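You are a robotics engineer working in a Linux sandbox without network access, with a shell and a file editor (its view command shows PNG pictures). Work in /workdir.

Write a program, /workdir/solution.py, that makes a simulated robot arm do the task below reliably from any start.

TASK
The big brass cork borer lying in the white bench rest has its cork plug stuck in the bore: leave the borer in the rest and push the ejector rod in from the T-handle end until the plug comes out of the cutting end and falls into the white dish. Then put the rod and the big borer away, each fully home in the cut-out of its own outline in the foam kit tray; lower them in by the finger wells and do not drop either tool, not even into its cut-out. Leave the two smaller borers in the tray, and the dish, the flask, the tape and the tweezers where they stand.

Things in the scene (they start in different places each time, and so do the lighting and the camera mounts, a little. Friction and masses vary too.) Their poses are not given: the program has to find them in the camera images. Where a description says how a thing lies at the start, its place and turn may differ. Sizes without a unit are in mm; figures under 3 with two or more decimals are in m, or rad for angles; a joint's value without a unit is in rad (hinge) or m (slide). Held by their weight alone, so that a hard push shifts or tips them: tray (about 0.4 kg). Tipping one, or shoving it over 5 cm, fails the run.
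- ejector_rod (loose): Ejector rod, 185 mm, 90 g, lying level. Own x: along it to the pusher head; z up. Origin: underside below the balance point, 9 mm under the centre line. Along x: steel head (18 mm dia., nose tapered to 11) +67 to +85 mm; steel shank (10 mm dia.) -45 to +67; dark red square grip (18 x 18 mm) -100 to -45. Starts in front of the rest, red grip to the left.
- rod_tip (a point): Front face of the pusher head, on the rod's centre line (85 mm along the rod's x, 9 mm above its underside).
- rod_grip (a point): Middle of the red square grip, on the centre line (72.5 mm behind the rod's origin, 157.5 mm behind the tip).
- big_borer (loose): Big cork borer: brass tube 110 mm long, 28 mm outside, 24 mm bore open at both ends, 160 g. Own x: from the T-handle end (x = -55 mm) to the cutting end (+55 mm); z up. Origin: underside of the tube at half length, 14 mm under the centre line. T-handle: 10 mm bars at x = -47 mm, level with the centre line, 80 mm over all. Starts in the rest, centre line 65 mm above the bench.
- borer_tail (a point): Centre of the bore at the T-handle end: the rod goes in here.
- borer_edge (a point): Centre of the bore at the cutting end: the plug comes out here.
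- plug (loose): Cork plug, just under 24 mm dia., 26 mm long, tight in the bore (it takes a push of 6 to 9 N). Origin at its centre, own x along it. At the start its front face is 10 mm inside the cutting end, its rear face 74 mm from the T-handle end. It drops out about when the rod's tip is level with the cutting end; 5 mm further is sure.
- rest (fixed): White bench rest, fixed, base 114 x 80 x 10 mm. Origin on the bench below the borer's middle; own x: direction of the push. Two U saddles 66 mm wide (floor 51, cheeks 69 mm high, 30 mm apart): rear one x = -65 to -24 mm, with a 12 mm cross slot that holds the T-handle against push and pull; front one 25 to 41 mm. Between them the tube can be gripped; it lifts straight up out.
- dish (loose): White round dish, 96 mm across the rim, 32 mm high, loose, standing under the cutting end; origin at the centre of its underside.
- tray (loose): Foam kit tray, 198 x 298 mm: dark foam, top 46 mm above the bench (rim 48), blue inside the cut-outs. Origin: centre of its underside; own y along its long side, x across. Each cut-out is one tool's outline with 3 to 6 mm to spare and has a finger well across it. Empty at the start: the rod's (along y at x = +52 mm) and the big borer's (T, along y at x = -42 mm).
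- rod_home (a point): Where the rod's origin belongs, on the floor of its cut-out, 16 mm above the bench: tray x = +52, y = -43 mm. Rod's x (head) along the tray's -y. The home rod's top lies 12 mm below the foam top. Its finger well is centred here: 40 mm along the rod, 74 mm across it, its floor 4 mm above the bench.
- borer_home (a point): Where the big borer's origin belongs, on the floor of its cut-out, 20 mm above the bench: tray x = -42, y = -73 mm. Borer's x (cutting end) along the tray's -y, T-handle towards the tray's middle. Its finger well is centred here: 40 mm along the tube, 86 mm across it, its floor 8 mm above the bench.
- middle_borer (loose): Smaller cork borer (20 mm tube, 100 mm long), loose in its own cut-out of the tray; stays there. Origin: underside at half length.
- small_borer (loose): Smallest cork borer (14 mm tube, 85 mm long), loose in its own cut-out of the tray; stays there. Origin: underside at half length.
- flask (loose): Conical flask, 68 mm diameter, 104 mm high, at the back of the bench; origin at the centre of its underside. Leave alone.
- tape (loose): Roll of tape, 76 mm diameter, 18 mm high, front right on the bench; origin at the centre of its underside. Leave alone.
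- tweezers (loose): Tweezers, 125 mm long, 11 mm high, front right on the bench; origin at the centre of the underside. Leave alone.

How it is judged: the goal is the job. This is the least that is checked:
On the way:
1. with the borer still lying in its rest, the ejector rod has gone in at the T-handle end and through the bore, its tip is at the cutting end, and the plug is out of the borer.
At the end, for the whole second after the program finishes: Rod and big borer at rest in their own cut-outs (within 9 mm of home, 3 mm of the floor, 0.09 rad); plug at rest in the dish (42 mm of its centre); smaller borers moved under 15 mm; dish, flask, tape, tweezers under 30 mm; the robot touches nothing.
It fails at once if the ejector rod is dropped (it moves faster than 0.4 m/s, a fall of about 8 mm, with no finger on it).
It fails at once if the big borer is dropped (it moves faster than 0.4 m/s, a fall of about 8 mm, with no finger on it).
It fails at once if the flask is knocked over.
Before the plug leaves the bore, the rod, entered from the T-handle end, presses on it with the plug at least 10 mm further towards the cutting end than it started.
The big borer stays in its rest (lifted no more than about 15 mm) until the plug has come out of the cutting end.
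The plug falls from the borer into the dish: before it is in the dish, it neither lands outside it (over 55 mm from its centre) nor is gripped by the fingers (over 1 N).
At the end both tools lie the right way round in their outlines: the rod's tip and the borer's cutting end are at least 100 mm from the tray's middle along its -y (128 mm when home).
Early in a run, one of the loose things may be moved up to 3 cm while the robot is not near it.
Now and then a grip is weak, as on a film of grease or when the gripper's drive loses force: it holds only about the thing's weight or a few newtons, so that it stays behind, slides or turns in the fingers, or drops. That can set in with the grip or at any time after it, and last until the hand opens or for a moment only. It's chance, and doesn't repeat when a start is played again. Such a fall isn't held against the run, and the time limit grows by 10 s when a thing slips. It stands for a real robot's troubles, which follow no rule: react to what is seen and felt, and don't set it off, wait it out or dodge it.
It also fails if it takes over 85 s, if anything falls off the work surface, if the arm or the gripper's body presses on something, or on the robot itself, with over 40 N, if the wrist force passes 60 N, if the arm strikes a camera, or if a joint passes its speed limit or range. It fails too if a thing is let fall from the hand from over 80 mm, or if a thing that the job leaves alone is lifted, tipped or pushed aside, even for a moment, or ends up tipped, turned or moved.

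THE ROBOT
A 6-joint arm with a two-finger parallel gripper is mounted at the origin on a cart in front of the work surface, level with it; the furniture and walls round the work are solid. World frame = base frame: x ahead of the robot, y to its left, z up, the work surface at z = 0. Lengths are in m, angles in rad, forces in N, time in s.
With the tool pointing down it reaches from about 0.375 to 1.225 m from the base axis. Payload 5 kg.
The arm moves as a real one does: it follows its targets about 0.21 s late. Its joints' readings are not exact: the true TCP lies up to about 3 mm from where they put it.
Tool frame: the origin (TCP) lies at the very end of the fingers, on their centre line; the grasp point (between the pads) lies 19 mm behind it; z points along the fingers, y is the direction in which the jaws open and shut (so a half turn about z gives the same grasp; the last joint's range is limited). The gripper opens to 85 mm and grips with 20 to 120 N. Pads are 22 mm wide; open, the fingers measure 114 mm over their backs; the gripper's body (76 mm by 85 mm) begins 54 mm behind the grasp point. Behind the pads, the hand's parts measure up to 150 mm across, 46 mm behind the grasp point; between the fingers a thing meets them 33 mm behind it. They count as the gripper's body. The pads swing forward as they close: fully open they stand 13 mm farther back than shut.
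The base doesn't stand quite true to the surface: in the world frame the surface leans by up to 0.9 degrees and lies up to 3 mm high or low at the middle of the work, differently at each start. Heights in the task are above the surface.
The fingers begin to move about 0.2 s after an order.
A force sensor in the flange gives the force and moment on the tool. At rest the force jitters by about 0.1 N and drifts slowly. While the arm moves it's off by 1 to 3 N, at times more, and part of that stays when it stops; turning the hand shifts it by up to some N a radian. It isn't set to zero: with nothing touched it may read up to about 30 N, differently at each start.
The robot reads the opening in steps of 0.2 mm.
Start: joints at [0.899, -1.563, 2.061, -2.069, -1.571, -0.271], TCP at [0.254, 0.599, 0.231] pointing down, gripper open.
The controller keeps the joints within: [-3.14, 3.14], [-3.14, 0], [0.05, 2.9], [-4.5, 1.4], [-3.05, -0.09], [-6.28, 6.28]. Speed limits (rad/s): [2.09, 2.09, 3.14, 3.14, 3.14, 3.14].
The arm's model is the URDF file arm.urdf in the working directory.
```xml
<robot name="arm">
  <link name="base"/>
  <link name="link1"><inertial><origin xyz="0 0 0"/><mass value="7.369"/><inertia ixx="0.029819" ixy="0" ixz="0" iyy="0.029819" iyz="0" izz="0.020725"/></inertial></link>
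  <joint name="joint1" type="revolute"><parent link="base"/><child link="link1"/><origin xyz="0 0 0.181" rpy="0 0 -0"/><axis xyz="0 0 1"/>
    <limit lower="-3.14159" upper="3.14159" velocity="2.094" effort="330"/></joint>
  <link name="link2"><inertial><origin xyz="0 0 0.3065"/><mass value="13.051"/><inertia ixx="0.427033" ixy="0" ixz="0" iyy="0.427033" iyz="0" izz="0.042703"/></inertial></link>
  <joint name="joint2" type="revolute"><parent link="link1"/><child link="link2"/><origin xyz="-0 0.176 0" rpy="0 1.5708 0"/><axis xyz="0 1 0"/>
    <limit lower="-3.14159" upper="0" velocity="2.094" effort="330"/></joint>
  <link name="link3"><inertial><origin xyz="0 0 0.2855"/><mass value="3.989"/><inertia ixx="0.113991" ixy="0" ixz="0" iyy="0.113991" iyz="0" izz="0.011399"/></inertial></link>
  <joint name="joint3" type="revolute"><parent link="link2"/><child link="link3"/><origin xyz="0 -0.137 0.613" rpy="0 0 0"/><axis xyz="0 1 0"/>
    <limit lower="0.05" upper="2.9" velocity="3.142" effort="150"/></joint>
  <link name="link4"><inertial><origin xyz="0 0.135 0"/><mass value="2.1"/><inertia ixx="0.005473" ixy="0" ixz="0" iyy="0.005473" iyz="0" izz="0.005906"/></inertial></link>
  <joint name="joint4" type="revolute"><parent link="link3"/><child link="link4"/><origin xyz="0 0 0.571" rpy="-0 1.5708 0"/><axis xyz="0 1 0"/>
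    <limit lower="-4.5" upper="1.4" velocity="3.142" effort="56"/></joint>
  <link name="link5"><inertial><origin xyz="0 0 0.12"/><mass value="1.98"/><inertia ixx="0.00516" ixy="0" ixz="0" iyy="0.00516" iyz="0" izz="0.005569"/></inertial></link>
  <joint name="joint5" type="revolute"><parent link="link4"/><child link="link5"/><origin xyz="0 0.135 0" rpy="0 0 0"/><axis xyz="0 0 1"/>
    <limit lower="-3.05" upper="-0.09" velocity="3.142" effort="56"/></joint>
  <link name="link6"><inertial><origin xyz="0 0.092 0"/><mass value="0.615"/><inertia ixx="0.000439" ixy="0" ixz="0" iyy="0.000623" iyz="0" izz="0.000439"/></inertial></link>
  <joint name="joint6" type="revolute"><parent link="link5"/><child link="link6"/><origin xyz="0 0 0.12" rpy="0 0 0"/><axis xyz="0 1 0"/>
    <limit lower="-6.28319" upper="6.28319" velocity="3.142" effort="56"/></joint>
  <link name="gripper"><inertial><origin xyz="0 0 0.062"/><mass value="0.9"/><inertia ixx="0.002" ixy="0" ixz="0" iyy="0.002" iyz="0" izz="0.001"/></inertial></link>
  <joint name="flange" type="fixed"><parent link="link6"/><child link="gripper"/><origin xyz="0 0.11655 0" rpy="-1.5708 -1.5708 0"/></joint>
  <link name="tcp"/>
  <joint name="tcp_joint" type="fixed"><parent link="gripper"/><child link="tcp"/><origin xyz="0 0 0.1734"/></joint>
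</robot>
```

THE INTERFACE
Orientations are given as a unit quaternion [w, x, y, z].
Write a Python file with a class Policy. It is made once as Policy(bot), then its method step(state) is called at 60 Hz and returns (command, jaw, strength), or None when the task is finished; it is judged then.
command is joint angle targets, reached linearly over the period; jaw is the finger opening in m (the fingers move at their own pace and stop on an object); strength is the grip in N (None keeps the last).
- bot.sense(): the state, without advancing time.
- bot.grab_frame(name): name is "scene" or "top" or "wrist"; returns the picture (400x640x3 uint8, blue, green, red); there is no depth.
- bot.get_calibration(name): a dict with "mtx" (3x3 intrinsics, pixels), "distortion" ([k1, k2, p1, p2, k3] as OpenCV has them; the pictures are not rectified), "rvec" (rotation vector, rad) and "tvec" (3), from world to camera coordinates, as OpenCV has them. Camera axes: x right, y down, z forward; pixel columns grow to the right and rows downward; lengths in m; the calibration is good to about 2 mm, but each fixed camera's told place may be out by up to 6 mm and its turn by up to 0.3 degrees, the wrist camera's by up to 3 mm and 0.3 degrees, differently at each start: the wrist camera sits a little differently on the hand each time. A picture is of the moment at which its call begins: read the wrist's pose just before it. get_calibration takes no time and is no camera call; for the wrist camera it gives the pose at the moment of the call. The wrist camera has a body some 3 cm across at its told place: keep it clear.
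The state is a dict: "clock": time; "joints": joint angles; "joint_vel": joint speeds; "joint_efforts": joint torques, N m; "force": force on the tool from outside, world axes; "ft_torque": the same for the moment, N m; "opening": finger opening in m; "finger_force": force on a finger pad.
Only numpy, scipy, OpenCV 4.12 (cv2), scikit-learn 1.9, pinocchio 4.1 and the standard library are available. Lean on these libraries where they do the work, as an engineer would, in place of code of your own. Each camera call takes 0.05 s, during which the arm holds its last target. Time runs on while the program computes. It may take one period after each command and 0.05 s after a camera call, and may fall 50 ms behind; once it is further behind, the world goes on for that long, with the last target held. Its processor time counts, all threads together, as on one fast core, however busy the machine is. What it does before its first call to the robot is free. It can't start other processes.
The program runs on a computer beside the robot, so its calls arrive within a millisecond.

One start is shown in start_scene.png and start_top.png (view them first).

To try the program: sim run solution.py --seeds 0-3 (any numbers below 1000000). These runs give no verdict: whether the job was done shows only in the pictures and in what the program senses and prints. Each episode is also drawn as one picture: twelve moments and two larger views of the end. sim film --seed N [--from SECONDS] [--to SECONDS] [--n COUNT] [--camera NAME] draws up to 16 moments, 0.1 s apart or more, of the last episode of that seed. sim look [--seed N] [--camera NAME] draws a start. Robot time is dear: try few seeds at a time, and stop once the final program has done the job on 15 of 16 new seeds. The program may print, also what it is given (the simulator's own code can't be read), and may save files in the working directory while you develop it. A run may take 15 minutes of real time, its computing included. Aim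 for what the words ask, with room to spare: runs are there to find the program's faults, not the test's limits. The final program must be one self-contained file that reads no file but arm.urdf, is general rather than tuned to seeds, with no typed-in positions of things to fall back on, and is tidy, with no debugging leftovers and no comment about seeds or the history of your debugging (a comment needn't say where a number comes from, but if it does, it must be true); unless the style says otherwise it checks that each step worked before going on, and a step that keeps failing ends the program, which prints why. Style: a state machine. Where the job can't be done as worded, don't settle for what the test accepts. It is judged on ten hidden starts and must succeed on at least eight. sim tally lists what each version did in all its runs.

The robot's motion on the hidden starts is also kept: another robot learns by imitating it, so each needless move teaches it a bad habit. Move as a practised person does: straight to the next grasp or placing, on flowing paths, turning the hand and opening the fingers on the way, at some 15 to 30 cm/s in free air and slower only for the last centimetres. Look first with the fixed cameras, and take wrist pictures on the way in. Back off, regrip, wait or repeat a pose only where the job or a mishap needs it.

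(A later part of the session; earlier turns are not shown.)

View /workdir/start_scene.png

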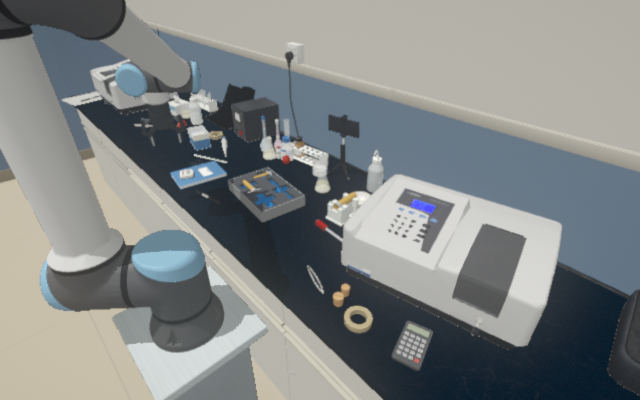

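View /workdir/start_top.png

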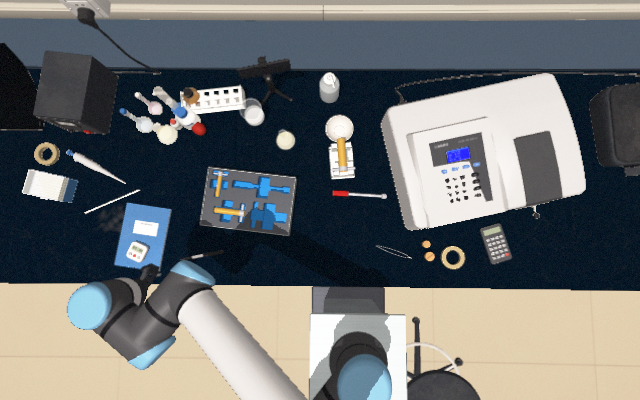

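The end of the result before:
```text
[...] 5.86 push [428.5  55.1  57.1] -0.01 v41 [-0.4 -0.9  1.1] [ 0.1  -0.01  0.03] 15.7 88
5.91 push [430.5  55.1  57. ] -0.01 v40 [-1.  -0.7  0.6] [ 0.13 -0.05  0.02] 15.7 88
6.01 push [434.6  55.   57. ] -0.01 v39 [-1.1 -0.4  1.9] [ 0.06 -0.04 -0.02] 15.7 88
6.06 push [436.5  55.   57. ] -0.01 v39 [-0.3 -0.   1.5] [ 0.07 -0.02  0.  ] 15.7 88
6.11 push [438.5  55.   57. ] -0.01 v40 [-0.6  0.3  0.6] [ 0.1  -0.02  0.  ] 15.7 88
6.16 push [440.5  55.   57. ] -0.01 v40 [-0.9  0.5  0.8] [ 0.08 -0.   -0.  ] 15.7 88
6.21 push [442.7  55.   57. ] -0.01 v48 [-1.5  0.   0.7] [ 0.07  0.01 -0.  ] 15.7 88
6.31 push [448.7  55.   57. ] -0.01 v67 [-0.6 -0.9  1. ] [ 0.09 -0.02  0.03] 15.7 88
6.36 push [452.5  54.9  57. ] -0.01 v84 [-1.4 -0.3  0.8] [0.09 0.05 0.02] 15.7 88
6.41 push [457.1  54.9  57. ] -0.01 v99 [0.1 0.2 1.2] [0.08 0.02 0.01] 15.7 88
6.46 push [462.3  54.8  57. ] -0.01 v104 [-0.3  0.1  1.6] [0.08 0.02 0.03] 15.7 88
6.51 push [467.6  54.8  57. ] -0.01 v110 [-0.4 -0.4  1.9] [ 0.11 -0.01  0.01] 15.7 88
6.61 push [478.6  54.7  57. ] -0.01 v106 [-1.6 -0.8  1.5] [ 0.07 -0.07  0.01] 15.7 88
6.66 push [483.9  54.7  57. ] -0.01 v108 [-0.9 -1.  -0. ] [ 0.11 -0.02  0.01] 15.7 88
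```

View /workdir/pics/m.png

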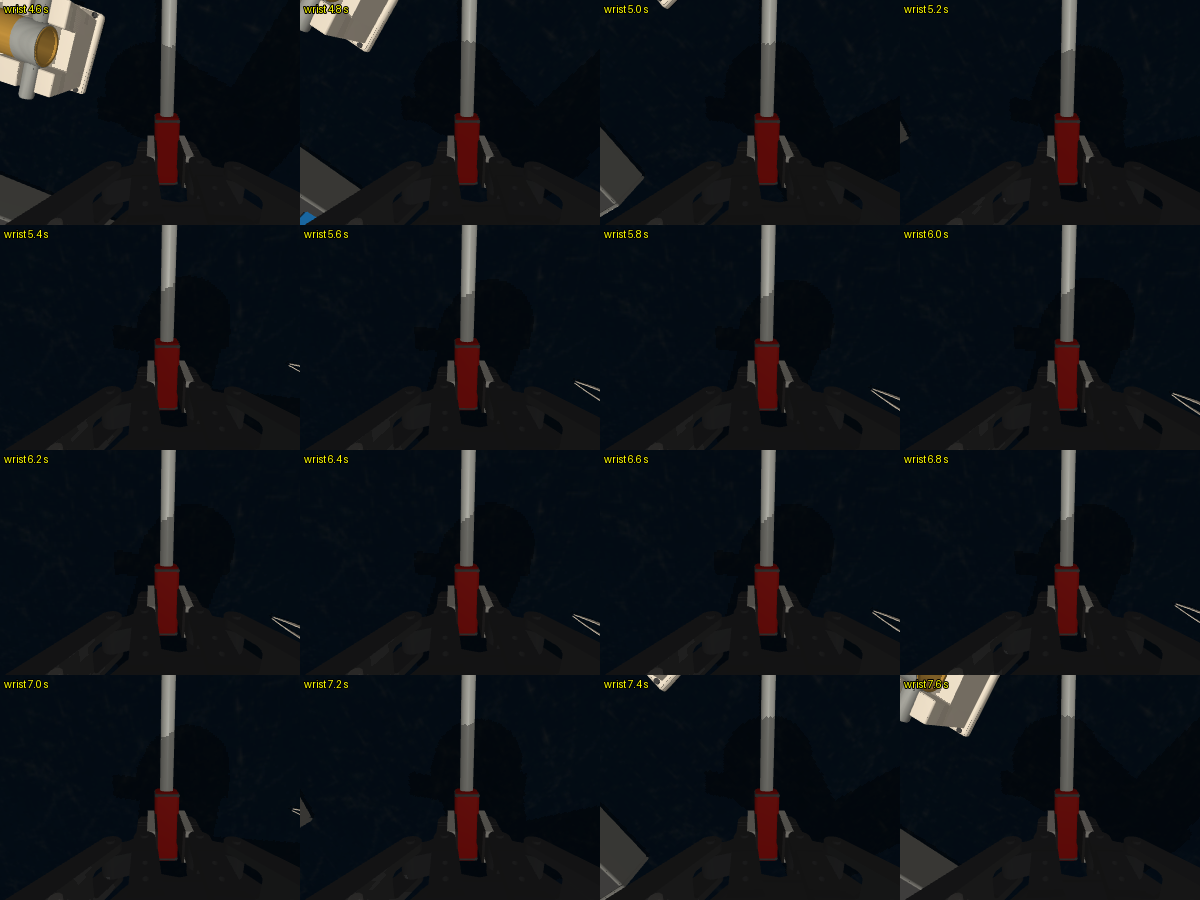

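```bash
cd /workdir && python - <<'E'
s=open('solution.py').read()
def rep(a,b):
    global s
    assert s.count(a)==1,a;s=s.replace(a,b)
rep("STAND_OFF, ENTERED, STAYS_IN, NEAR_PLUG, THROUGH = -0.024, 0.008,","STAND_OFF, AT_MOUTH, ENTERED, STAYS_IN, NEAR_PLUG, THROUGH = -0.024, -0.006, 0.008,")
rep("((ENTERED, CAREFUL, 10), (NEAR_PLUG, 0.11, 14))","((AT_MOUTH, 0.045, 10), (ENTERED, CAREFUL / 2, 8), (NEAR_PLUG, 0.11, 14))")
open('solution.py','w').write(s)
E
awk 'length>112' solution.py; md5sum solution.py; sim run solution.py --seeds 700-703 | grep -v drawn && python -m dev.ends 700 701 702 703
```

View /workdir/pics/m.png

```text
fe6569790cf210c910d0ff0281294579  solution.py
seed 700: ran (25.67 s, 0.07 s of it while the program computed)
  peaks (forces smoothed over 0.04 s; joint_speed as a share of its limit): {'wrist_N': 15.13, 'joint_speed': 0.55}
  printed:
    Done at 24.4 s: plug in the dish, rod and borer home.
seed 701: ran (25.32 s, 0.1 s of it while the program computed)
  peaks (forces smoothed over 0.04 s; joint_speed as a share of its limit): {'wrist_N': 16.47, 'joint_speed': 0.56}
  printed:
    Done at 24.0 s: plug in the dish, rod and borer home.
seed 702: ran (29.67 s, 0.12 s of it while the program computed)
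  peaks (forces smoothed over 0.04 s; joint_speed as a share of its limit): {'wrist_N': 14.6, 'joint_speed': 0.58}
  printed:
    21.0 s, STOW: the borer has moved in the fingers
    Done at 28.4 s: plug in the dish, rod and borer home.
seed 703: ran (25.08 s, 0.17 s of it while the program computed)
  peaks (forces smoothed over 0.04 s; joint_speed as a share of its limit): {'wrist_N': 14.42, 'joint_speed': 0.72}
  printed:
    Done at 23.8 s: plug in the dish, rod and borer home.
4 run
```

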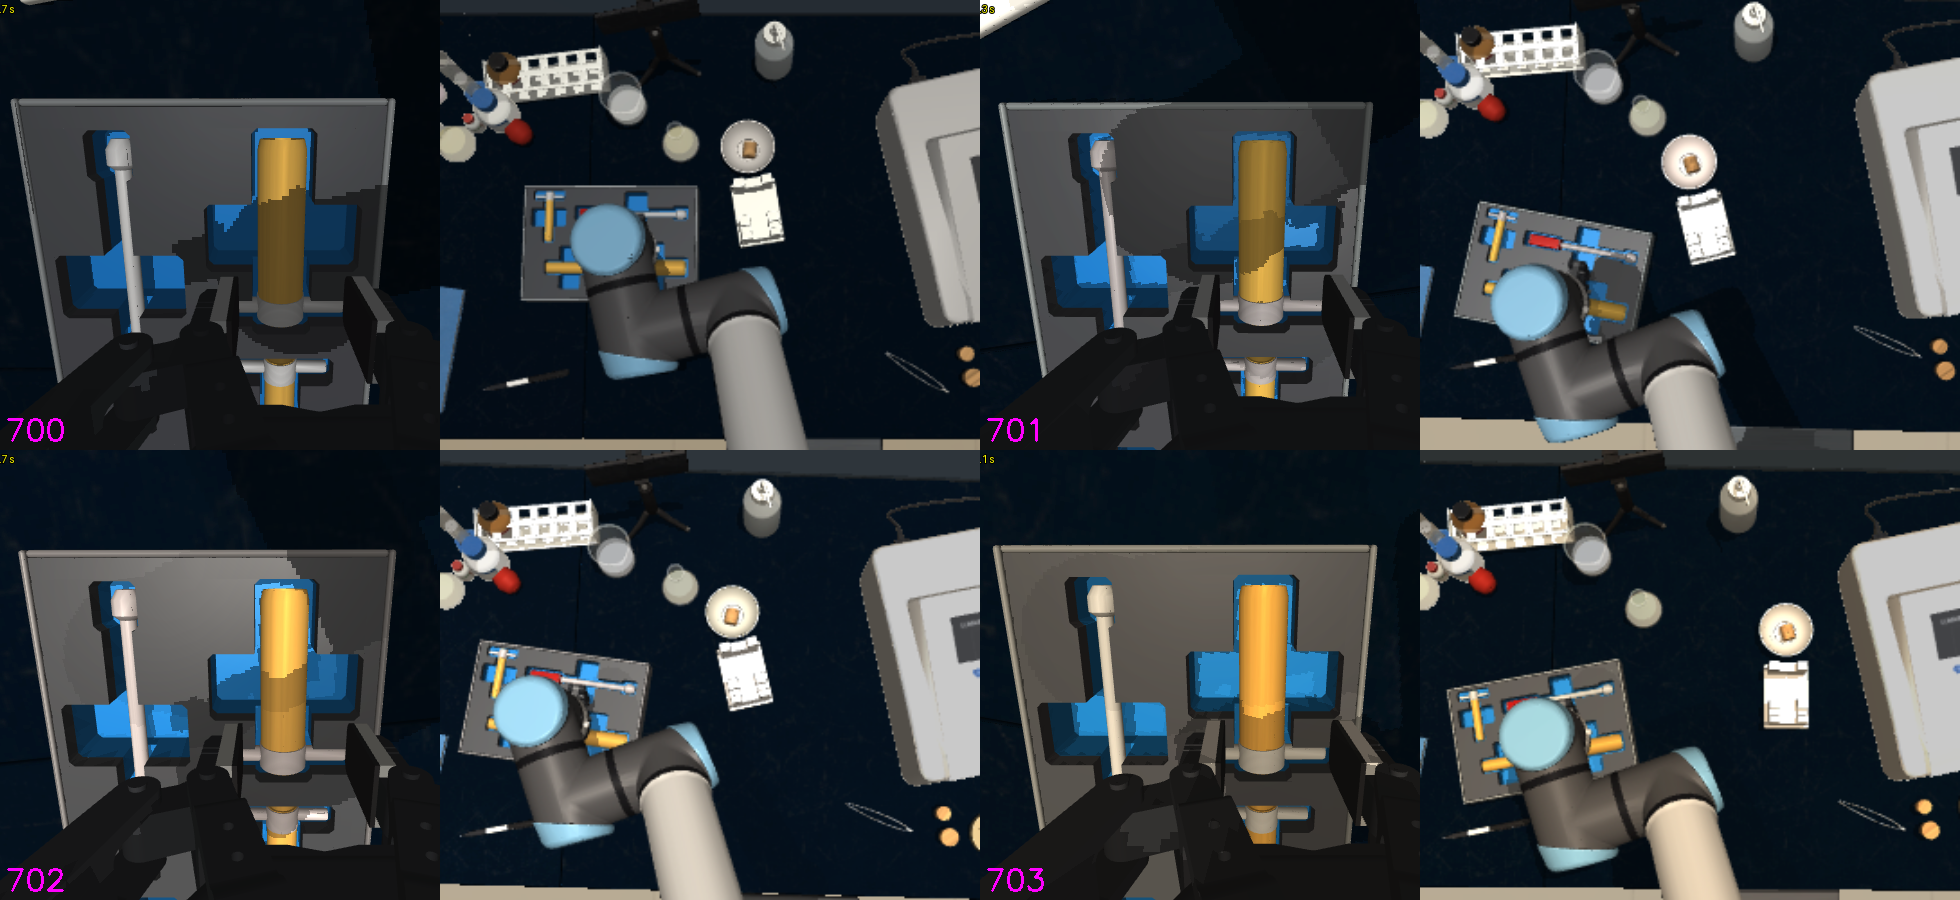

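```bash
cd /workdir && sim run solution.py --seeds 704-707 | grep -v drawn && python -m dev.ends 704 705 706 707
```

View /workdir/pics/m.png

```text
seed 704: ran (30.36 s, 0.17 s of it while the program computed)
  peaks (forces smoothed over 0.04 s; joint_speed as a share of its limit): {'wrist_N': 13.14, 'joint_speed': 0.56}
  printed:
    21.9 s, STOW: the borer has left the fingers
    Done at 29.1 s: plug in the dish, rod and borer home.
seed 705: ran (26.46 s, 0.09 s of it while the program computed)
  peaks (forces smoothed over 0.04 s; joint_speed as a share of its limit): {'wrist_N': 8.22, 'joint_speed': 0.56}
  printed:
    Done at 25.2 s: plug in the dish, rod and borer home.
seed 706: ran (26.06 s, 0.09 s of it while the program computed)
  peaks (forces smoothed over 0.04 s; joint_speed as a share of its limit): {'wrist_N': 12.05, 'joint_speed': 0.61}
  printed:
    Done at 24.8 s: plug in the dish, rod and borer home.
seed 707: ran (31.76 s, 0.09 s of it while the program computed)
  peaks (forces smoothed over 0.04 s; joint_speed as a share of its limit): {'wrist_N': 48.8, 'joint_speed': 0.69}
  printed:
    5.1 s, PUSH: ran into something
    10.8 s, PUSH: ran into something
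    11.9 s, SET_DOWN: ran into something
    17.5 s, PUSH: ran into something
    18.4 s, SET_DOWN: ran into something
    23.7 s, PUSH: ran into something
    24.4 s, SET_DOWN: ran into something
    30.1 s, PUSH: ran into something
    Gave up in SET_DOWN with the rod: it keeps failing (last trouble: ran into something)
4 run
```

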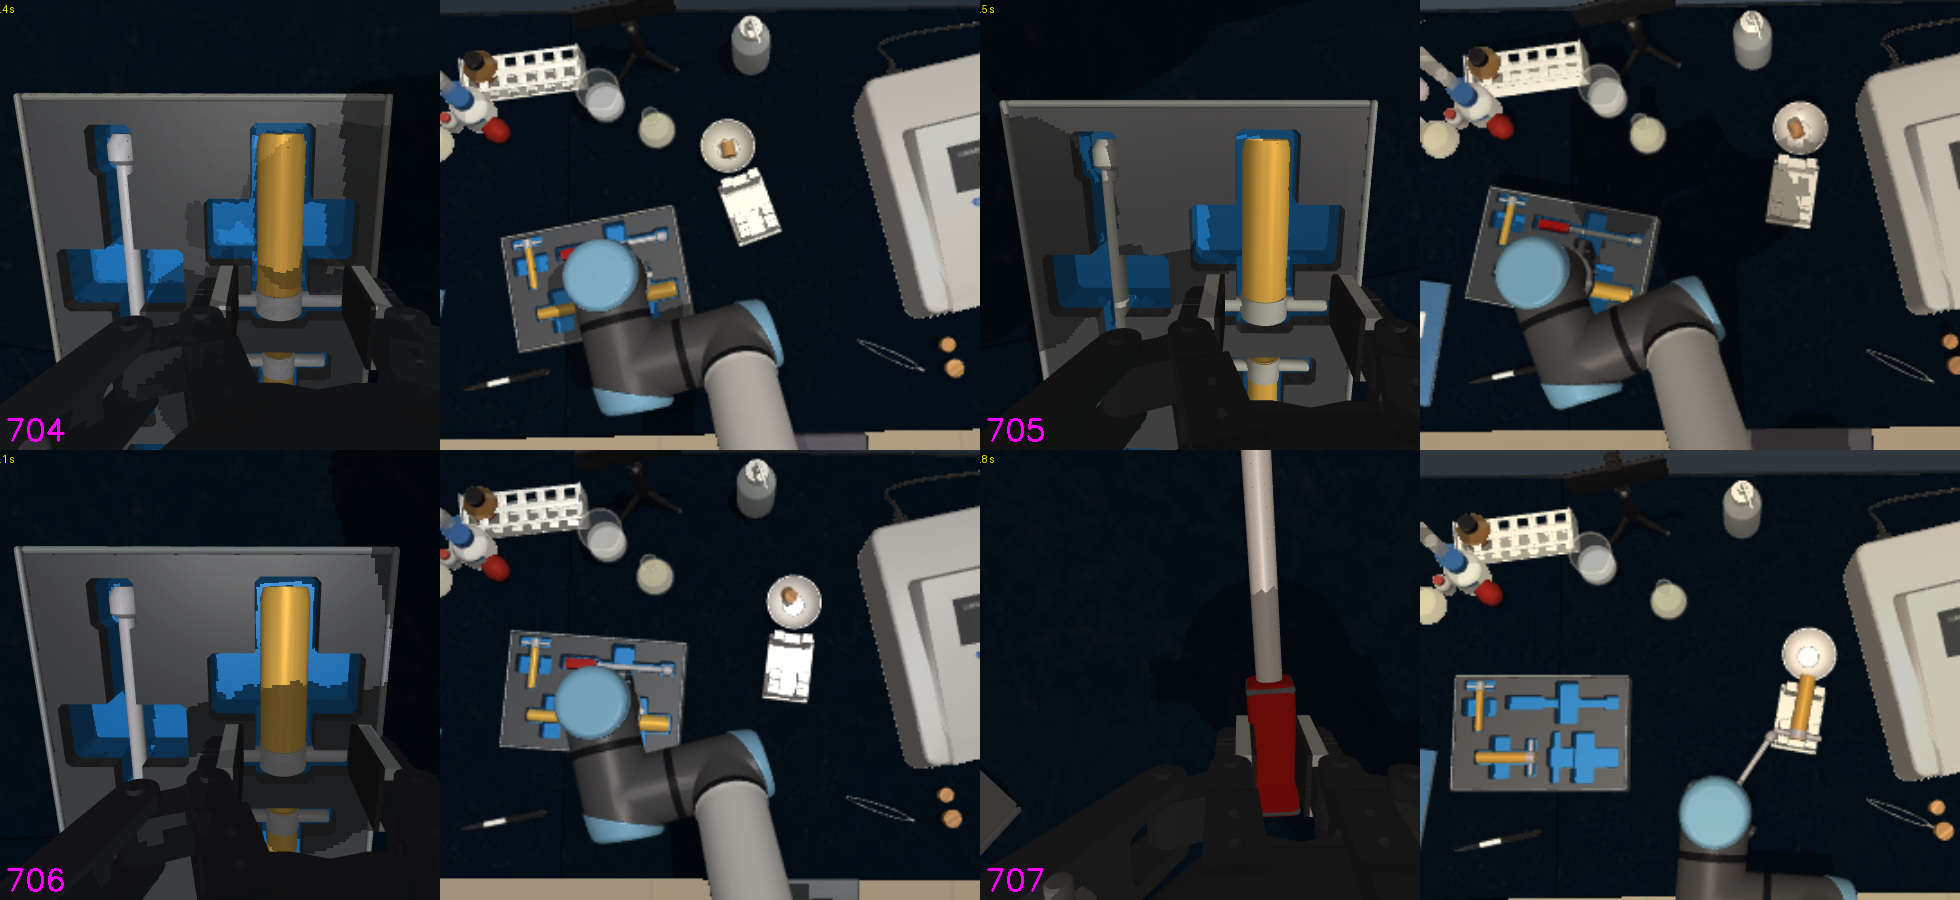

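```bash
cd /workdir && python - <<'E'
s=open('solution.py').read()
def rep(a,b):
    global s
    assert s.count(a)==1,a;s=s.replace(a,b)
rep("""            yield from self.move(ready, FAST, pivot=GRIP_TO_TIP, ramp=0.4, overlap=0.3,
                                 look=self.watch_grip)
""","""            yield from self.swing_to(ready, self.watch_grip)
""")
rep("""            height = self.goal[2, 3]
            if self.grasp is not BY_GRIP and height < CARRY_HEIGHT:
                height = self.bench_height(self.goal) + CARRY_HEIGHT
                yield from self.rise_to(height, BRISK)
            pivot = GRIP_TO_TIP if self.grasp is BY_GRIP else 0.0
            yield from self.move(raised(place, height - place[2, 3]), FAST, pivot=pivot,
                                 ramp=0.4, overlap=0.3)
""","""            if self.grasp is BY_GRIP:
                yield from self.swing_to(raised(place, self.goal[2, 3] - place[2, 3]))
            else:
                if self.goal[2, 3] < CARRY_HEIGHT:
                    yield from self.rise_to(self.bench_height(self.goal) + CARRY_HEIGHT, BRISK)
                yield from self.move(raised(place, self.goal[2, 3] - place[2, 3]), FAST, ramp=0.4)
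""")
rep("""    def move(self, target,""",'''    def swing_to(self, hand, look=None):
        """Swing the rod about its tip, taking the tip round the rest's corner if that is in the way."""
        tip = self.held @ frame((ROD_TIP, 0, ROD_AXIS))
        start, end = (inverse(self.rest) @ pose @ tip for pose in (self.goal, hand))
        x, y, _ = np.linspace(start[:3, 3], end[:3, 3], 30).T
        if np.any((x > REST_CORNER[0] - 0.012) & (np.abs(y) < REST_CORNER[1] + 0.018)):
            wide = REST_CORNER[1] + 0.025
            corner = frame((REST_CORNER[0] - 0.027, np.clip(max(y, key=abs), -wide, wide), end[2, 3]),
                           (0, 0, (heading(start) + heading(end)) / 2))
            yield from self.move(self.rest @ corner @ inverse(tip), FAST, pivot=GRIP_TO_TIP,
                                 ramp=0.4, overlap=0.4, look=look)
        yield from self.move(hand, FAST, pivot=GRIP_TO_TIP, ramp=0.4, look=look)

    def move(self, target,''')
rep("""TRAY_HALF_SIZE = np""","""REST_CORNER = -0.065, 0.040    # its rear end, and the half width of its base and of the T-handle
TRAY_HALF_SIZE = np""")
open('solution.py','w').write(s)
E
time sim look --seed 1000 --camera top; python -c "
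import cv2,glob,os;f=max(glob.glob('pics/*'),key=os.path.getmtime);print(f,cv2.imread(f).shape)"; sim run dev/dbg.py --seeds 707 | grep -v drawn
```

```text
picture: /workdir/pics/look_2.png
pics/look_2.png (400, 640, 3)
seed 707: ran (25.57 s, 0.1 s of it while the program computed)
  peaks (forces smoothed over 0.04 s; joint_speed as a share of its limit): {'wrist_N': 10.81, 'joint_speed': 0.66}
  printed:
    0.00 survey rod sc 
    /workdir/data/run_1799228146_79394
    0.22 pick rod sc 
      grasp [542.83 234.39  -0.33] [-1.53  0.   -0.  ] bench -2.4
    3.77 push rod sc [-0.03  2.01 -0.33 -1.25 -0.16  2.21 -2.52  4.36 -3.16]
      rest [554.21   4.23  47.63] -190.56918782322464 top [ 1.2   1.23  0.77 -1.64  1.08  0.6  10.75]
    9.03 withdraw rod sc 
    10.07 set_down rod sc 
      touch dz 0.70
    12.72 pick rod sc 
      grasp [546.19 161.88   0.1 ] [-1.53  0.   -0.  ] bench -2.1
    14.03 stow rod sc 
      touch dz 1.31
    17.30 pick borer sc 
      borer in rest frame [ 0.43  0.28 -0.11] 0.9024306154729664
      grasp [551.73   4.98  49.53] [-0.19  0.01 -0.  ] bench -3.4
    19.98 stow borer sc 
      21.87 inhand [  0.07   0.06   0.68 -13.86   0.61]
      touch dz 0.66
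    Done at 24.3 s: plug in the dish, rod and borer home.
1 run

real	0m8.566s
user	0m0.066s
sys	0m0.021s
```

```bash
cd /workdir && mkdir -p data/starts && for s in $(seq 1000 1089); do f=$(sim look --seed $s --camera top | sed 's/picture: //'); mv "$f" data/starts/$s.png; done; ls data/starts | wc -l
cat > dev/lay.py <<'E'
from dev.maha import *
R=list(runs(60));cal=dict(R[0][2][0][2])
cal['rvec']=np.median([np.ravel(r[2][0][2]['rvec']) for r in R],0) if np.std([np.ravel(r[2][0][2]['rvec']) for r in R],0).max()<.2 else cal['rvec']
cams=[S.View(r[2][0][3],r[2][0][2]).camera for r in R];print('cam spread',np.std([c[:3,3] for c in cams],0)*1e3)
k=np.argmin([np.linalg.norm(c-np.mean(cams,0)) for c in cams]);cal=R[k][2][0][2]
out=[];o=S.Policy(None)
for f in sorted(glob.glob('/workdir/data/starts/*.png')):
    top=S.View(cv2.imread(f),cal);m=o.bench_point(top)
    a,tray=S.search(top,top.camera,S.TRAY,m,.36,.7);b,rod=S.search(top,top.camera,S.ROD,m@S.frame(turn=(0,0,-np.pi/2)),.3,1.)
    c,bor=S.search(top,top.camera,S.BORER,S.raised(m,.051),.3,.7,lambda p:o.over_tray(p,tray))
    out.append((f[-8:-4],tray,rod,bor,(a,b,c)))
pickle.dump(out,open('/workdir/data/lay.pk','wb'))
print('scores min',np.min([x[4] for x in out],0),'mid',m[:2,3])
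for i,n in ((1,'tray'),(2,'rod'),(3,'borer')):
    A=np.array([[*x[i][:2,3],S.heading(x[i])] for x in out]);print(n,A.min(0),A.max(0))
im=np.full((900,1300,3),255,np.uint8);px=lambda p:np.int32(np.c_[(0.7-p[:,1])*1300,(0.85-p[:,0])*1300])
for _,t,r,b,_ in out:
    cv2.polylines(im,[px(S.apply(t,S.TRAY_CORNERS))],True,(200,120,0));cv2.polylines(im,[px(S.apply(r,[(-.1,0,0),(.085,0,0)]))],False,(0,0,220))
    cv2.polylines(im,[px(S.apply(b,[(-.065,-.04,0),(-.065,.04,0),(.049,.04,0),(.049,-.04,0)]))],True,(0,150,0));cv2.circle(im,tuple(map(int,px(S.apply(b,[(-.2365,0,0)]))[0])),3,(0,0,0),-1)
cv2.imwrite('/workdir/pics/m.png',im)
E
python -m dev.lay
```

View /workdir/pics/m.png

```text
90
cam spread [18.31 14.46 13.34]
scores min [0.37 0.77 0.41] mid [0.56 0.11]
tray [ 0.46  0.27 -0.22] [0.87 0.48 0.82]
rod [ 0.39 -0.04 -2.27] [ 0.57  0.2  -0.84]
borer [ 0.5  -0.01 -0.25] [0.69 0.22 0.5 ]
```

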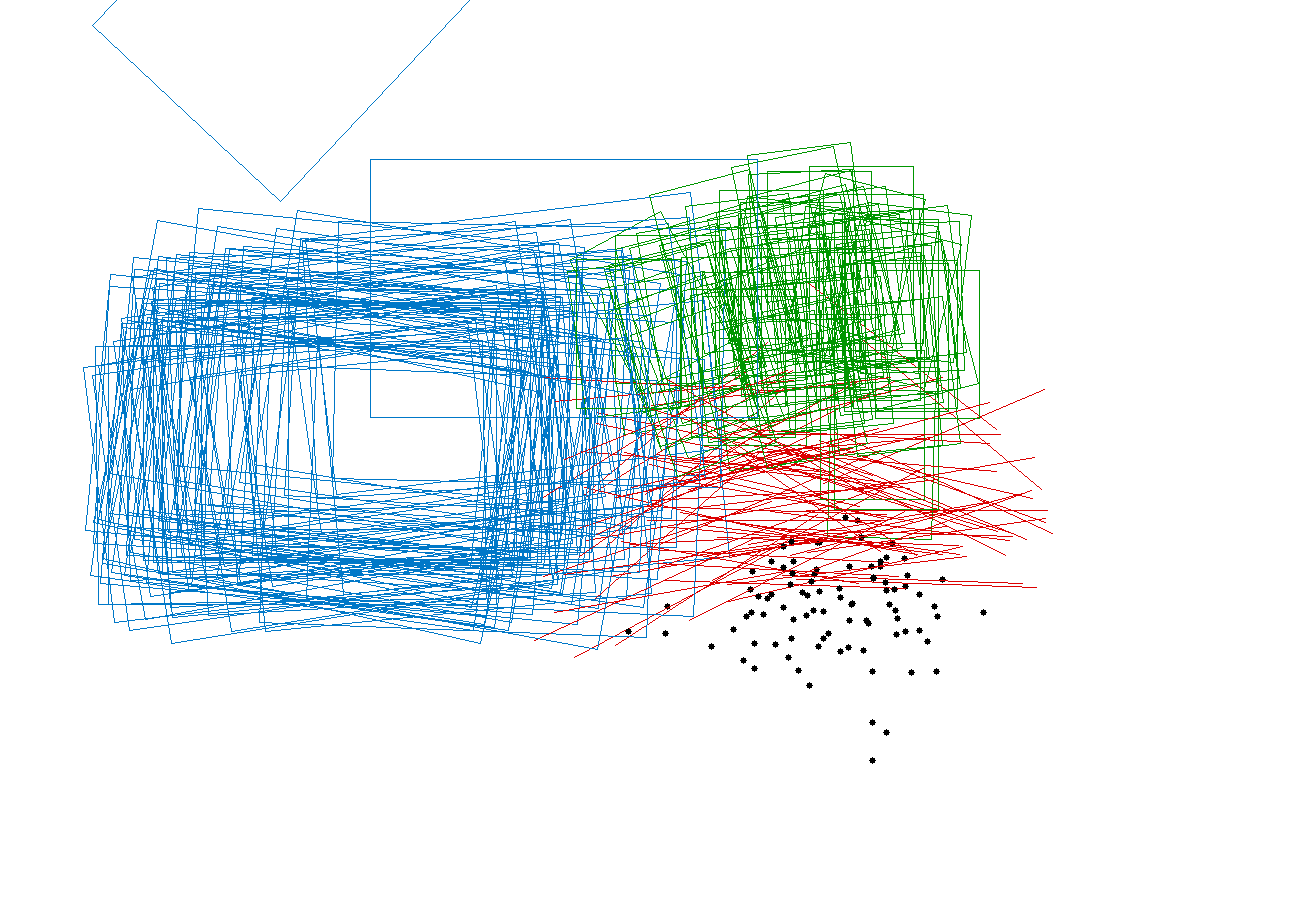

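```bash
cd /workdir && python - <<E
from dev.maha import *
out=pickle.load(open('data/lay.pk','rb'))
R=list(runs(60));cams=[S.View(r[2][0][3],r[2][0][2]).camera for r in R];k=np.argmin([np.linalg.norm(c-np.mean(cams,0)) for c in cams]);cal=R[k][2][0][2]
sc=np.array([x[4] for x in out]);print(np.percentile(sc,[0,3,10,25,50,100],axis=0))
bad=sorted(out,key=lambda x:min(x[4][0],x[4][2]))[:9];ims=[]
for n,t,r,b,s in bad:
    im=cv2.imread(f'data/starts/{n}.png');v=S.View(im,cal);im=cv2.resize(im,None,fx=2,fy=2,interpolation=cv2.INTER_CUBIC)
    for part,p in ((S.TRAY,t),(S.BORER,b)):
        T=S.inverse(v.camera)@p
        for u in v.project(S.apply(T,part.edges(S.inverse(T)[:3,3]*1e3)[::2,:3]*1e-3)):cv2.circle(im,(int(u[0]*2),int(u[1]*2)),1,(0,255,0),-1)
    im=im[130:560,250:890].copy();cv2.putText(im,n+str(np.round(s,2)),(5,420),0,.8,(255,0,255),2);ims.append(im)
cv2.imwrite('pics/m.png',np.vstack([np.hstack(ims[i:i+3]) for i in (0,3,6)]))
o=S.Policy(None);r=[]
for n,L,P in R:
    top=view(P[0]);m=o.bench_point(top)
    a,tray=S.search(top,top.camera,S.TRAY,m,.36,.7);b,rod=S.search(top,top.camera,S.ROD,m@S.frame(turn=(0,0,-np.pi/2)),.3,1.)
    c,bor=S.search(top,top.camera,S.BORER,S.raised(m,.051),.3,.7,lambda p:o.over_tray(p,tray));r.append((a,b,c,*(tray-m)[:2,3]))
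print('robot pictures',len(r));print(np.percentile(r,[0,10,50,100],axis=0))
print('look',np.percentile([(x[1]-m)[:2,3] for x in out],[0,3,50,97,100],axis=0))
E
```

View /workdir/pics/m.png

```text
[[0.37 0.77 0.41]
 [0.87 0.79 0.63]
 [0.88 0.8  0.65]
 [0.9  0.82 0.67]
 [0.91 0.83 0.69]
 [0.94 0.89 0.76]]
robot pictures 27
[[ 0.89  0.79  0.64 -0.09  0.22]
 [ 0.89  0.81  0.66 -0.07  0.24]
 [ 0.91  0.83  0.7  -0.03  0.29]
 [ 0.94  0.88  0.75  0.04  0.35]]
look [[-0.1   0.16]
 [-0.08  0.19]
 [-0.04  0.31]
 [ 0.02  0.37]
 [ 0.31  0.37]]
```

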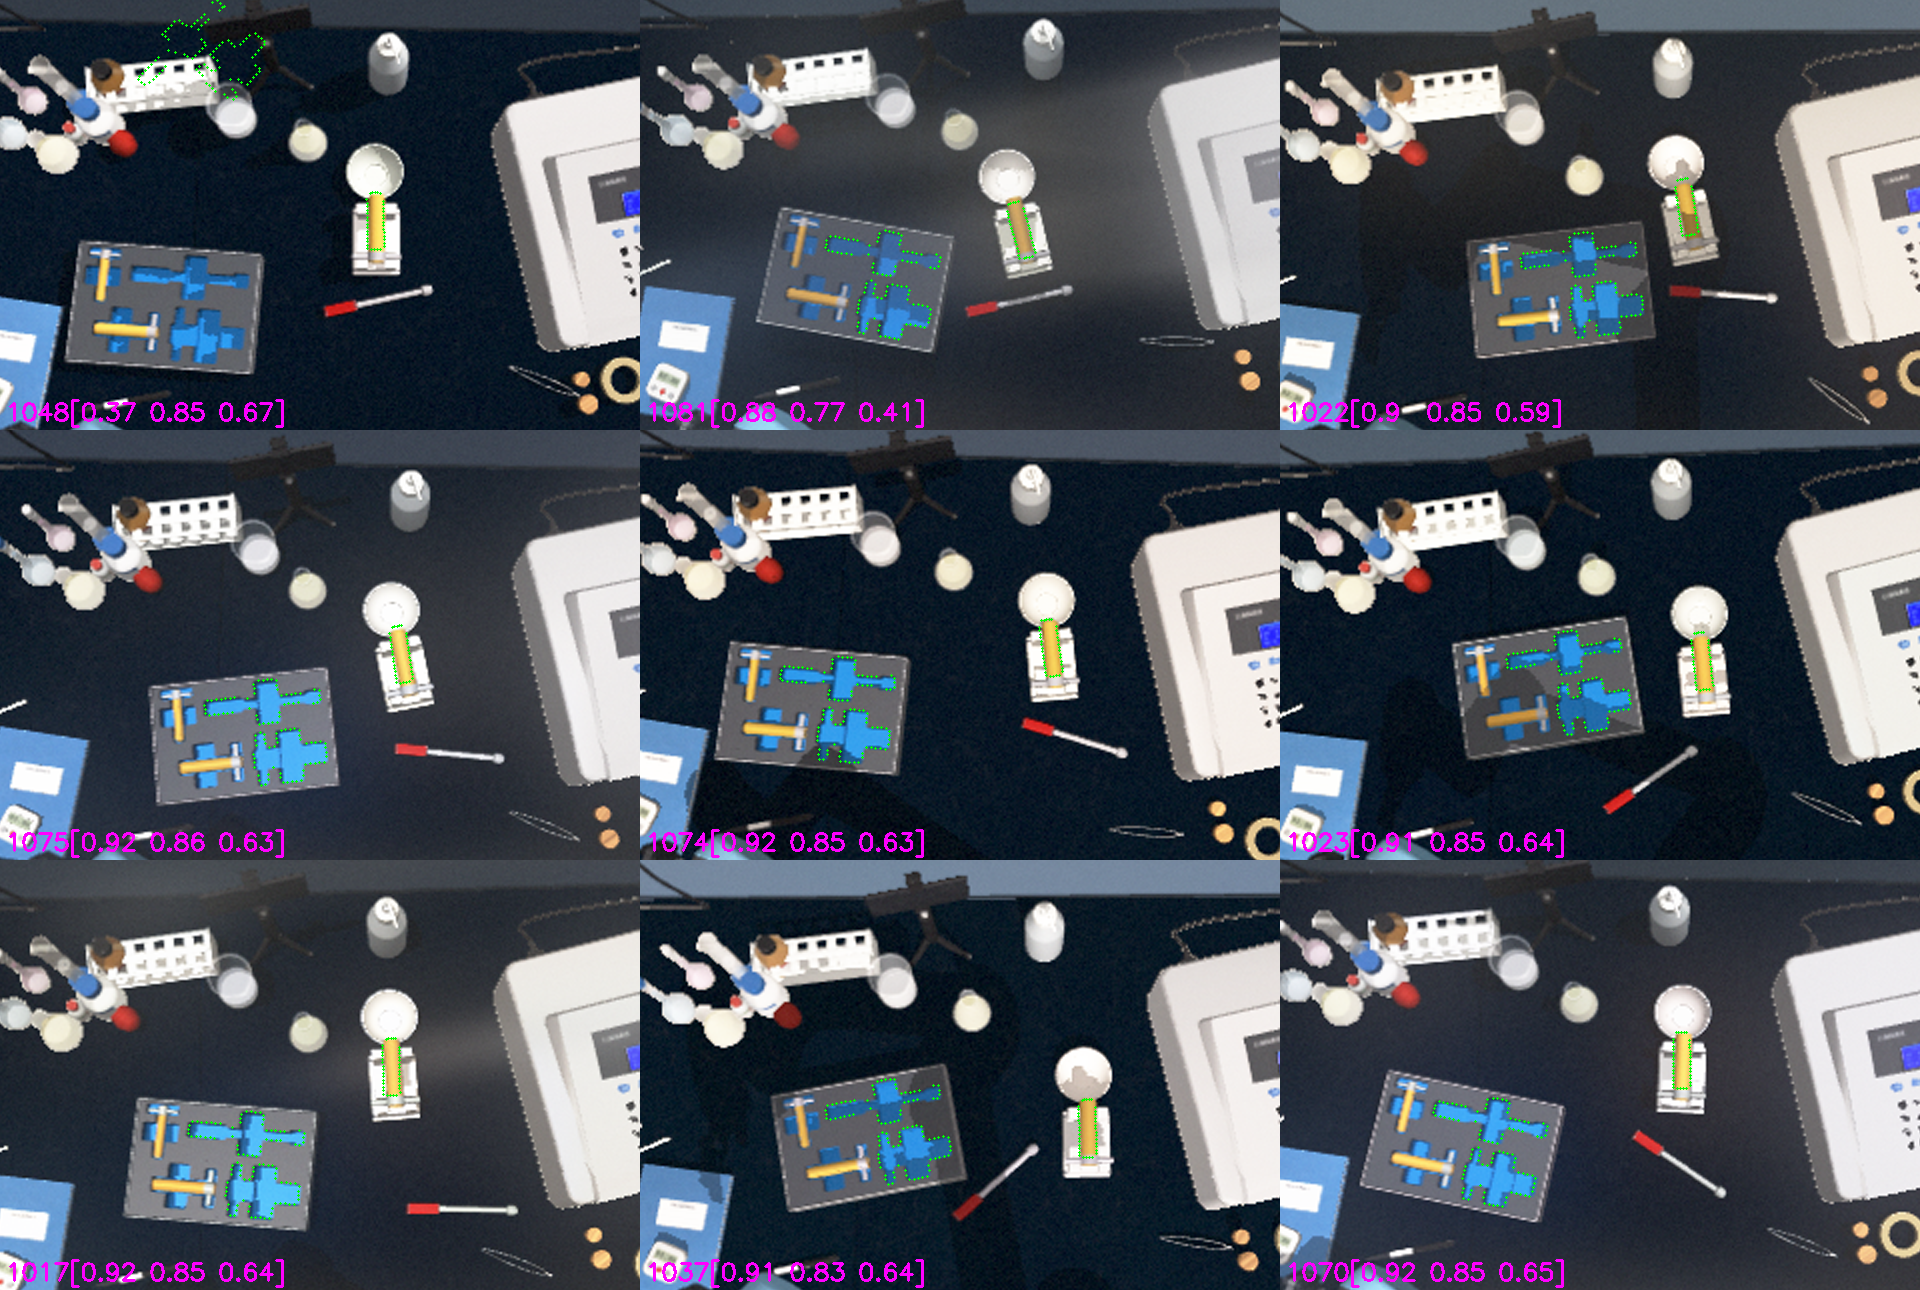

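```bash
cd /workdir && python - <<'E'
s=open('solution.py').read()
def rep(a,b):
    global s
    assert s.count(a)==1,a;s=s.replace(a,b)
rep("TRAY, middle, 0.36, 0.7)","TRAY, middle, 0.46, 0.5)")
rep("    return level > 0.33 * (np","    return level > (0.24 if channel == BRASS else 0.33) * (np")
rep("""        cork = plan @ CHANNELS[BRASS] > 0.25 * (plan[..., 2] + 30)
        white = np.argwhere((plan.min(axis=-1) > 95) & (x > 0.055) & ~cork)
        if len(white) < 100:
            return False
        dish = cv2.fillConvexPoly(np.zeros(cork.shape, np.uint8),
                                  cv2.convexHull(white[:, ::-1].astype(np.int32)), 1)
""","""        bright = (plan.min(axis=-1) > 95) & (x > 0.055)
        if bright.sum() < 200:
            return False
        tint = plan @ CHANNELS[BRASS] / (plan[..., 2] + 30)
        cork = tint > np.median(tint[bright]) + 0.14
        dish = cv2.fillConvexPoly(np.zeros(cork.shape, np.uint8),
                                  cv2.convexHull(np.argwhere(bright)[:, ::-1].astype(np.int32)), 1)
""")
a=s.index("TRAY_CORNERS = [");b=s.index("MAX_LEAN = ")
s=s[:a]+'''# Walls that the rod may lie beside: their outline, height and the room the hand needs to its side.
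REST_WALL = rectangle(REST_CORNER, (0.041, -REST_CORNER[1])), 0.069, 0.055
TRAY_WALL = rectangle(TRAY_HALF_SIZE, -TRAY_HALF_SIZE), 0.048, 0.050
'''+s[b:]
rep('''    return frame((0, 0, height)) @ pose
''','''    return frame((0, 0, height)) @ pose


def rectangle(corner, opposite):
    """Points round a rectangle in the xy plane."""
    (x0, y0), (x1, y1) = corner, opposite
    corners = np.array([(x0, y0, 0), (x1, y0, 0), (x1, y1, 0), (x0, y1, 0)])
    return np.vstack(np.linspace(corners, np.roll(corners, -1, axis=0), 50))
''')
open('solution.py','w').write(s)
E
sed -i 's/m,.36,.7)/m,.46,.5)/; s/S.TRAY_CORNERS/[(.099,.149,0),(.099,-.149,0),(-.099,-.149,0),(-.099,.149,0)]/' dev/lay.py; python -m dev.lay
cat > dev/geo.py <<'E'
from dev.maha import *
# cork check: positives and negatives
pos=[];neg=[]
for n,L,P in runs(70):
    t=[p for p in P if p[4]=='push' and p[0]=='top']
    if not t:continue
    o=pol(t[-1]);o.rest=o.scene.pose(S.BORER);pos.append(bool(o.plug_in_dish(view(t[-1]))));neg.append(bool(o.plug_in_dish(view(P[0]))))
print('plug seen',sum(pos),'of',len(pos),'false',sum(neg))
rng=np.random.default_rng(0)
def boxd(p,x0,x1,y0,y1):return np.hypot(np.maximum(np.maximum(x0-p[:,0],p[:,0]-x1),0),np.maximum(np.maximum(y0-p[:,1],p[:,1]-y1),0))
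xs=np.linspace(-.1,.082,40);RP=np.c_[xs,0*xs,0*xs];RR=np.where((xs>.066)|(xs<-.045),.009,.005)
def clear(rod,ref,boxes):p=S.apply(S.inverse(ref)@rod,RP);return min((boxd(p,*b)-RR).min() for b in boxes)*1e3
HIGH=[(-.065,.041,-.033,.033),(-.052,-.042,-.04,.04)];BASE=[(-.065,.049,-.04,.04)];TR=[(-.099,.099,-.149,.149)]
class G(S.Policy):
    def move(s,target,speed,ramp=S.RAMP,overlap=S.RAMP,pivot=0.,**k):
        s.sensed={'clock':s.path.add(s.now,target,speed,ramp,pivot)-overlap};s.n+=1;s.keep+=s.path.strokes[-1:];yield
res=[];q0=np.array([0.,-1.3,2.1,-2.3,-1.57,-.3])
for name,tray,rod0,bor,_ in pickle.load(open('/workdir/data/lay.pk','rb')):
  for k in range(5):
    a=rng.uniform(0,7);rod=S.frame((np.cos(a)*.028*(k>0),np.sin(a)*.028*(k>0),0))@rod0
    if min(clear(rod,bor,BASE),clear(rod,tray,TR))<4:continue
    o=G(None);o.sensed={'clock':0};o.rest=bor;o.rod_start=rod
    for p,T in ((S.TRAY,tray),(S.ROD,rod),(S.BORER,bor)):o.scene.put(p,T)
    lean=o.lean_needed(rod@S.BY_GRIP.centre);h=rod@S.BY_GRIP.hand(lean);o.held=S.inverse(S.BY_GRIP.hand());ready=o.hand_at_depth(S.STAND_OFF);place=o.free_place()
    r=[];vmax=0
    for src,dst in ((S.raised(h,ready[2,3]-h[2,3]),ready),(ready,S.raised(place@S.inverse(o.held),.056))):
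        o.path=S.Path(S.to_point(src));b=o.path.base;o.sensed={'clock':0};o.n=0;o.keep=[];list(o.swing_to(dst))
        ts=np.arange(0,o.path.end,.04);H=[S.to_pose(b+sum(s.offset(t) for s in o.keep)) for t in ts]
        r+=[min(clear(x@o.held,bor,HIGH) for x in H),o.n]
        q=o.arm.solve(H[0],o.arm.solve(H[0],o.arm.solve(H[0],q0)));Q=[]
        for x in H:q=o.arm.solve(x,q);Q.append(q)
        vmax=max(vmax,(abs(np.diff(Q,axis=0))/.04/[2.09,2.09,3.14,3.14,3.14,3.14]).max());q3=max(x[2] for x in Q)
    res.append((int(name),k,lean,*r,vmax,q3,clear(place,bor,BASE),clear(place,tray,TR),S.wrap(S.heading(place)-S.heading(rod)),o.lean_needed(place@S.BY_GRIP.centre),o.lean_needed(place@S.BY_SHANK.centre),clear(rod,bor,BASE),clear(rod,tray,TR)))
A=np.array(res);print(len(A),'name k lean clr n clr n v q3 placeRest placeTray turn leanG leanS rest tray')
print(np.percentile(A,[0,2,50,98,100],axis=0));print('leaning',(abs(A[:,2])>0).mean(),'max lean',(abs(A[:,2])>.49).mean(),'via',(A[:,4]>1).mean())
print(A[(A[:,3]<5)|(A[:,5]<5)|(A[:,9]<4)|(A[:,10]<4)|(abs(A[:,12:14]).max(1)>0)|(A[:,7]>.75)])
E
python -m dev.geo
```

```text
cam spread [18.31 14.46 13.34]
scores min [0.86 0.77 0.6 ] mid [0.56 0.11]
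tray [ 0.46  0.27 -0.22] [0.63 0.49 0.2 ]
rod [ 0.39 -0.04 -2.27] [ 0.57  0.2  -0.84]
borer [ 0.5  -0.01 -0.25] [0.69 0.22 0.5 ]
plug seen 27 of 27 false 0
439 name k lean clr n clr n v q3 placeRest placeTray turn leanG leanS rest tray
[[1000.      0.     -0.48   -9.      1.     -9.      1.      0.39    2.57    4.33    6.37    0.      0.      0.      4.33    4.7 ]
 [1001.      0.      0.      1.36    1.      7.35    1.      0.43    2.58   19.6    17.05    0.      0.      0.     13.39   10.17]
 [1045.      2.      0.      8.      1.      8.      1.      0.57    2.67   64.84   71.63    0.      0.      0.     64.84   68.96]
 [1088.      4.      0.5     8.03    2.      8.      2.      0.7     2.8   157.11  205.21    0.51    0.      0.    157.11  205.21]
 [1089.      4.      0.5     8.05    2.      8.      2.      0.77    2.84  181.03  224.77    0.95    0.      0.    181.03  224.77]]
leaning 0.14123006833712984 max lean 0.02733485193621868 via 0.08200455580865604
[[1006.      0.     -0.     -9.      1.     -9.      1.      0.55    2.7    62.51  190.67    0.     -0.      0.     62.51  190.67]
 [1006.      1.     -0.     -9.      1.      8.      1.      0.55    2.71   56.95  141.32    0.85    0.      0.     42.54  177.31]
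 [1006.      2.     -0.     -9.      1.     -9.      1.      0.56    2.7    47.39  171.54    0.     -0.      0.     47.39  171.54]
 [1006.      3.     -0.     -9.      1.     -9.      1.      0.54    2.7    90.49  218.19    0.     -0.      0.     90.49  218.19]
 [1006.      4.     -0.     -9.      1.     -9.      1.      0.54    2.7    67.    203.02    0.     -0.      0.     67.    203.02]
 [1013.      0.      0.      1.37    1.      1.03    1.      0.53    2.66   42.26  179.84    0.      0.      0.     42.26  179.84]
 [1013.      1.     -0.39   -9.      1.      8.      1.      0.51    2.66   46.65  106.1     0.55    0.      0.     16.74  152.6 ]
 [1013.      2.     -0.     -9.      1.     -9.      1.      0.53    2.65   40.53  172.88    0.     -0.      0.     40.53  172.88]
 [1013.      4.     -0.13   -9.      1.      8.      1.      0.53    2.66   50.85  112.89    0.65    0.      0.     29.12  162.28]
 [1032.      3.      0.      1.32    1.      1.22    1.      0.54    2.73   15.8   189.47    0.      0.      0.     15.8   189.47]
 [1040.      0.      0.      8.01    1.      8.      1.      0.75    2.77   79.68   50.46    0.25    0.      0.     79.49   32.92]
 [1040.      2.      0.      8.      1.      8.      1.      0.77    2.77   64.66   51.13    0.05    0.      0.     64.56   46.15]
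 [1040.      4.      0.      8.      1.      8.      1.      0.77    2.77   82.77   58.52    0.      0.      0.     82.77   58.52]]
```

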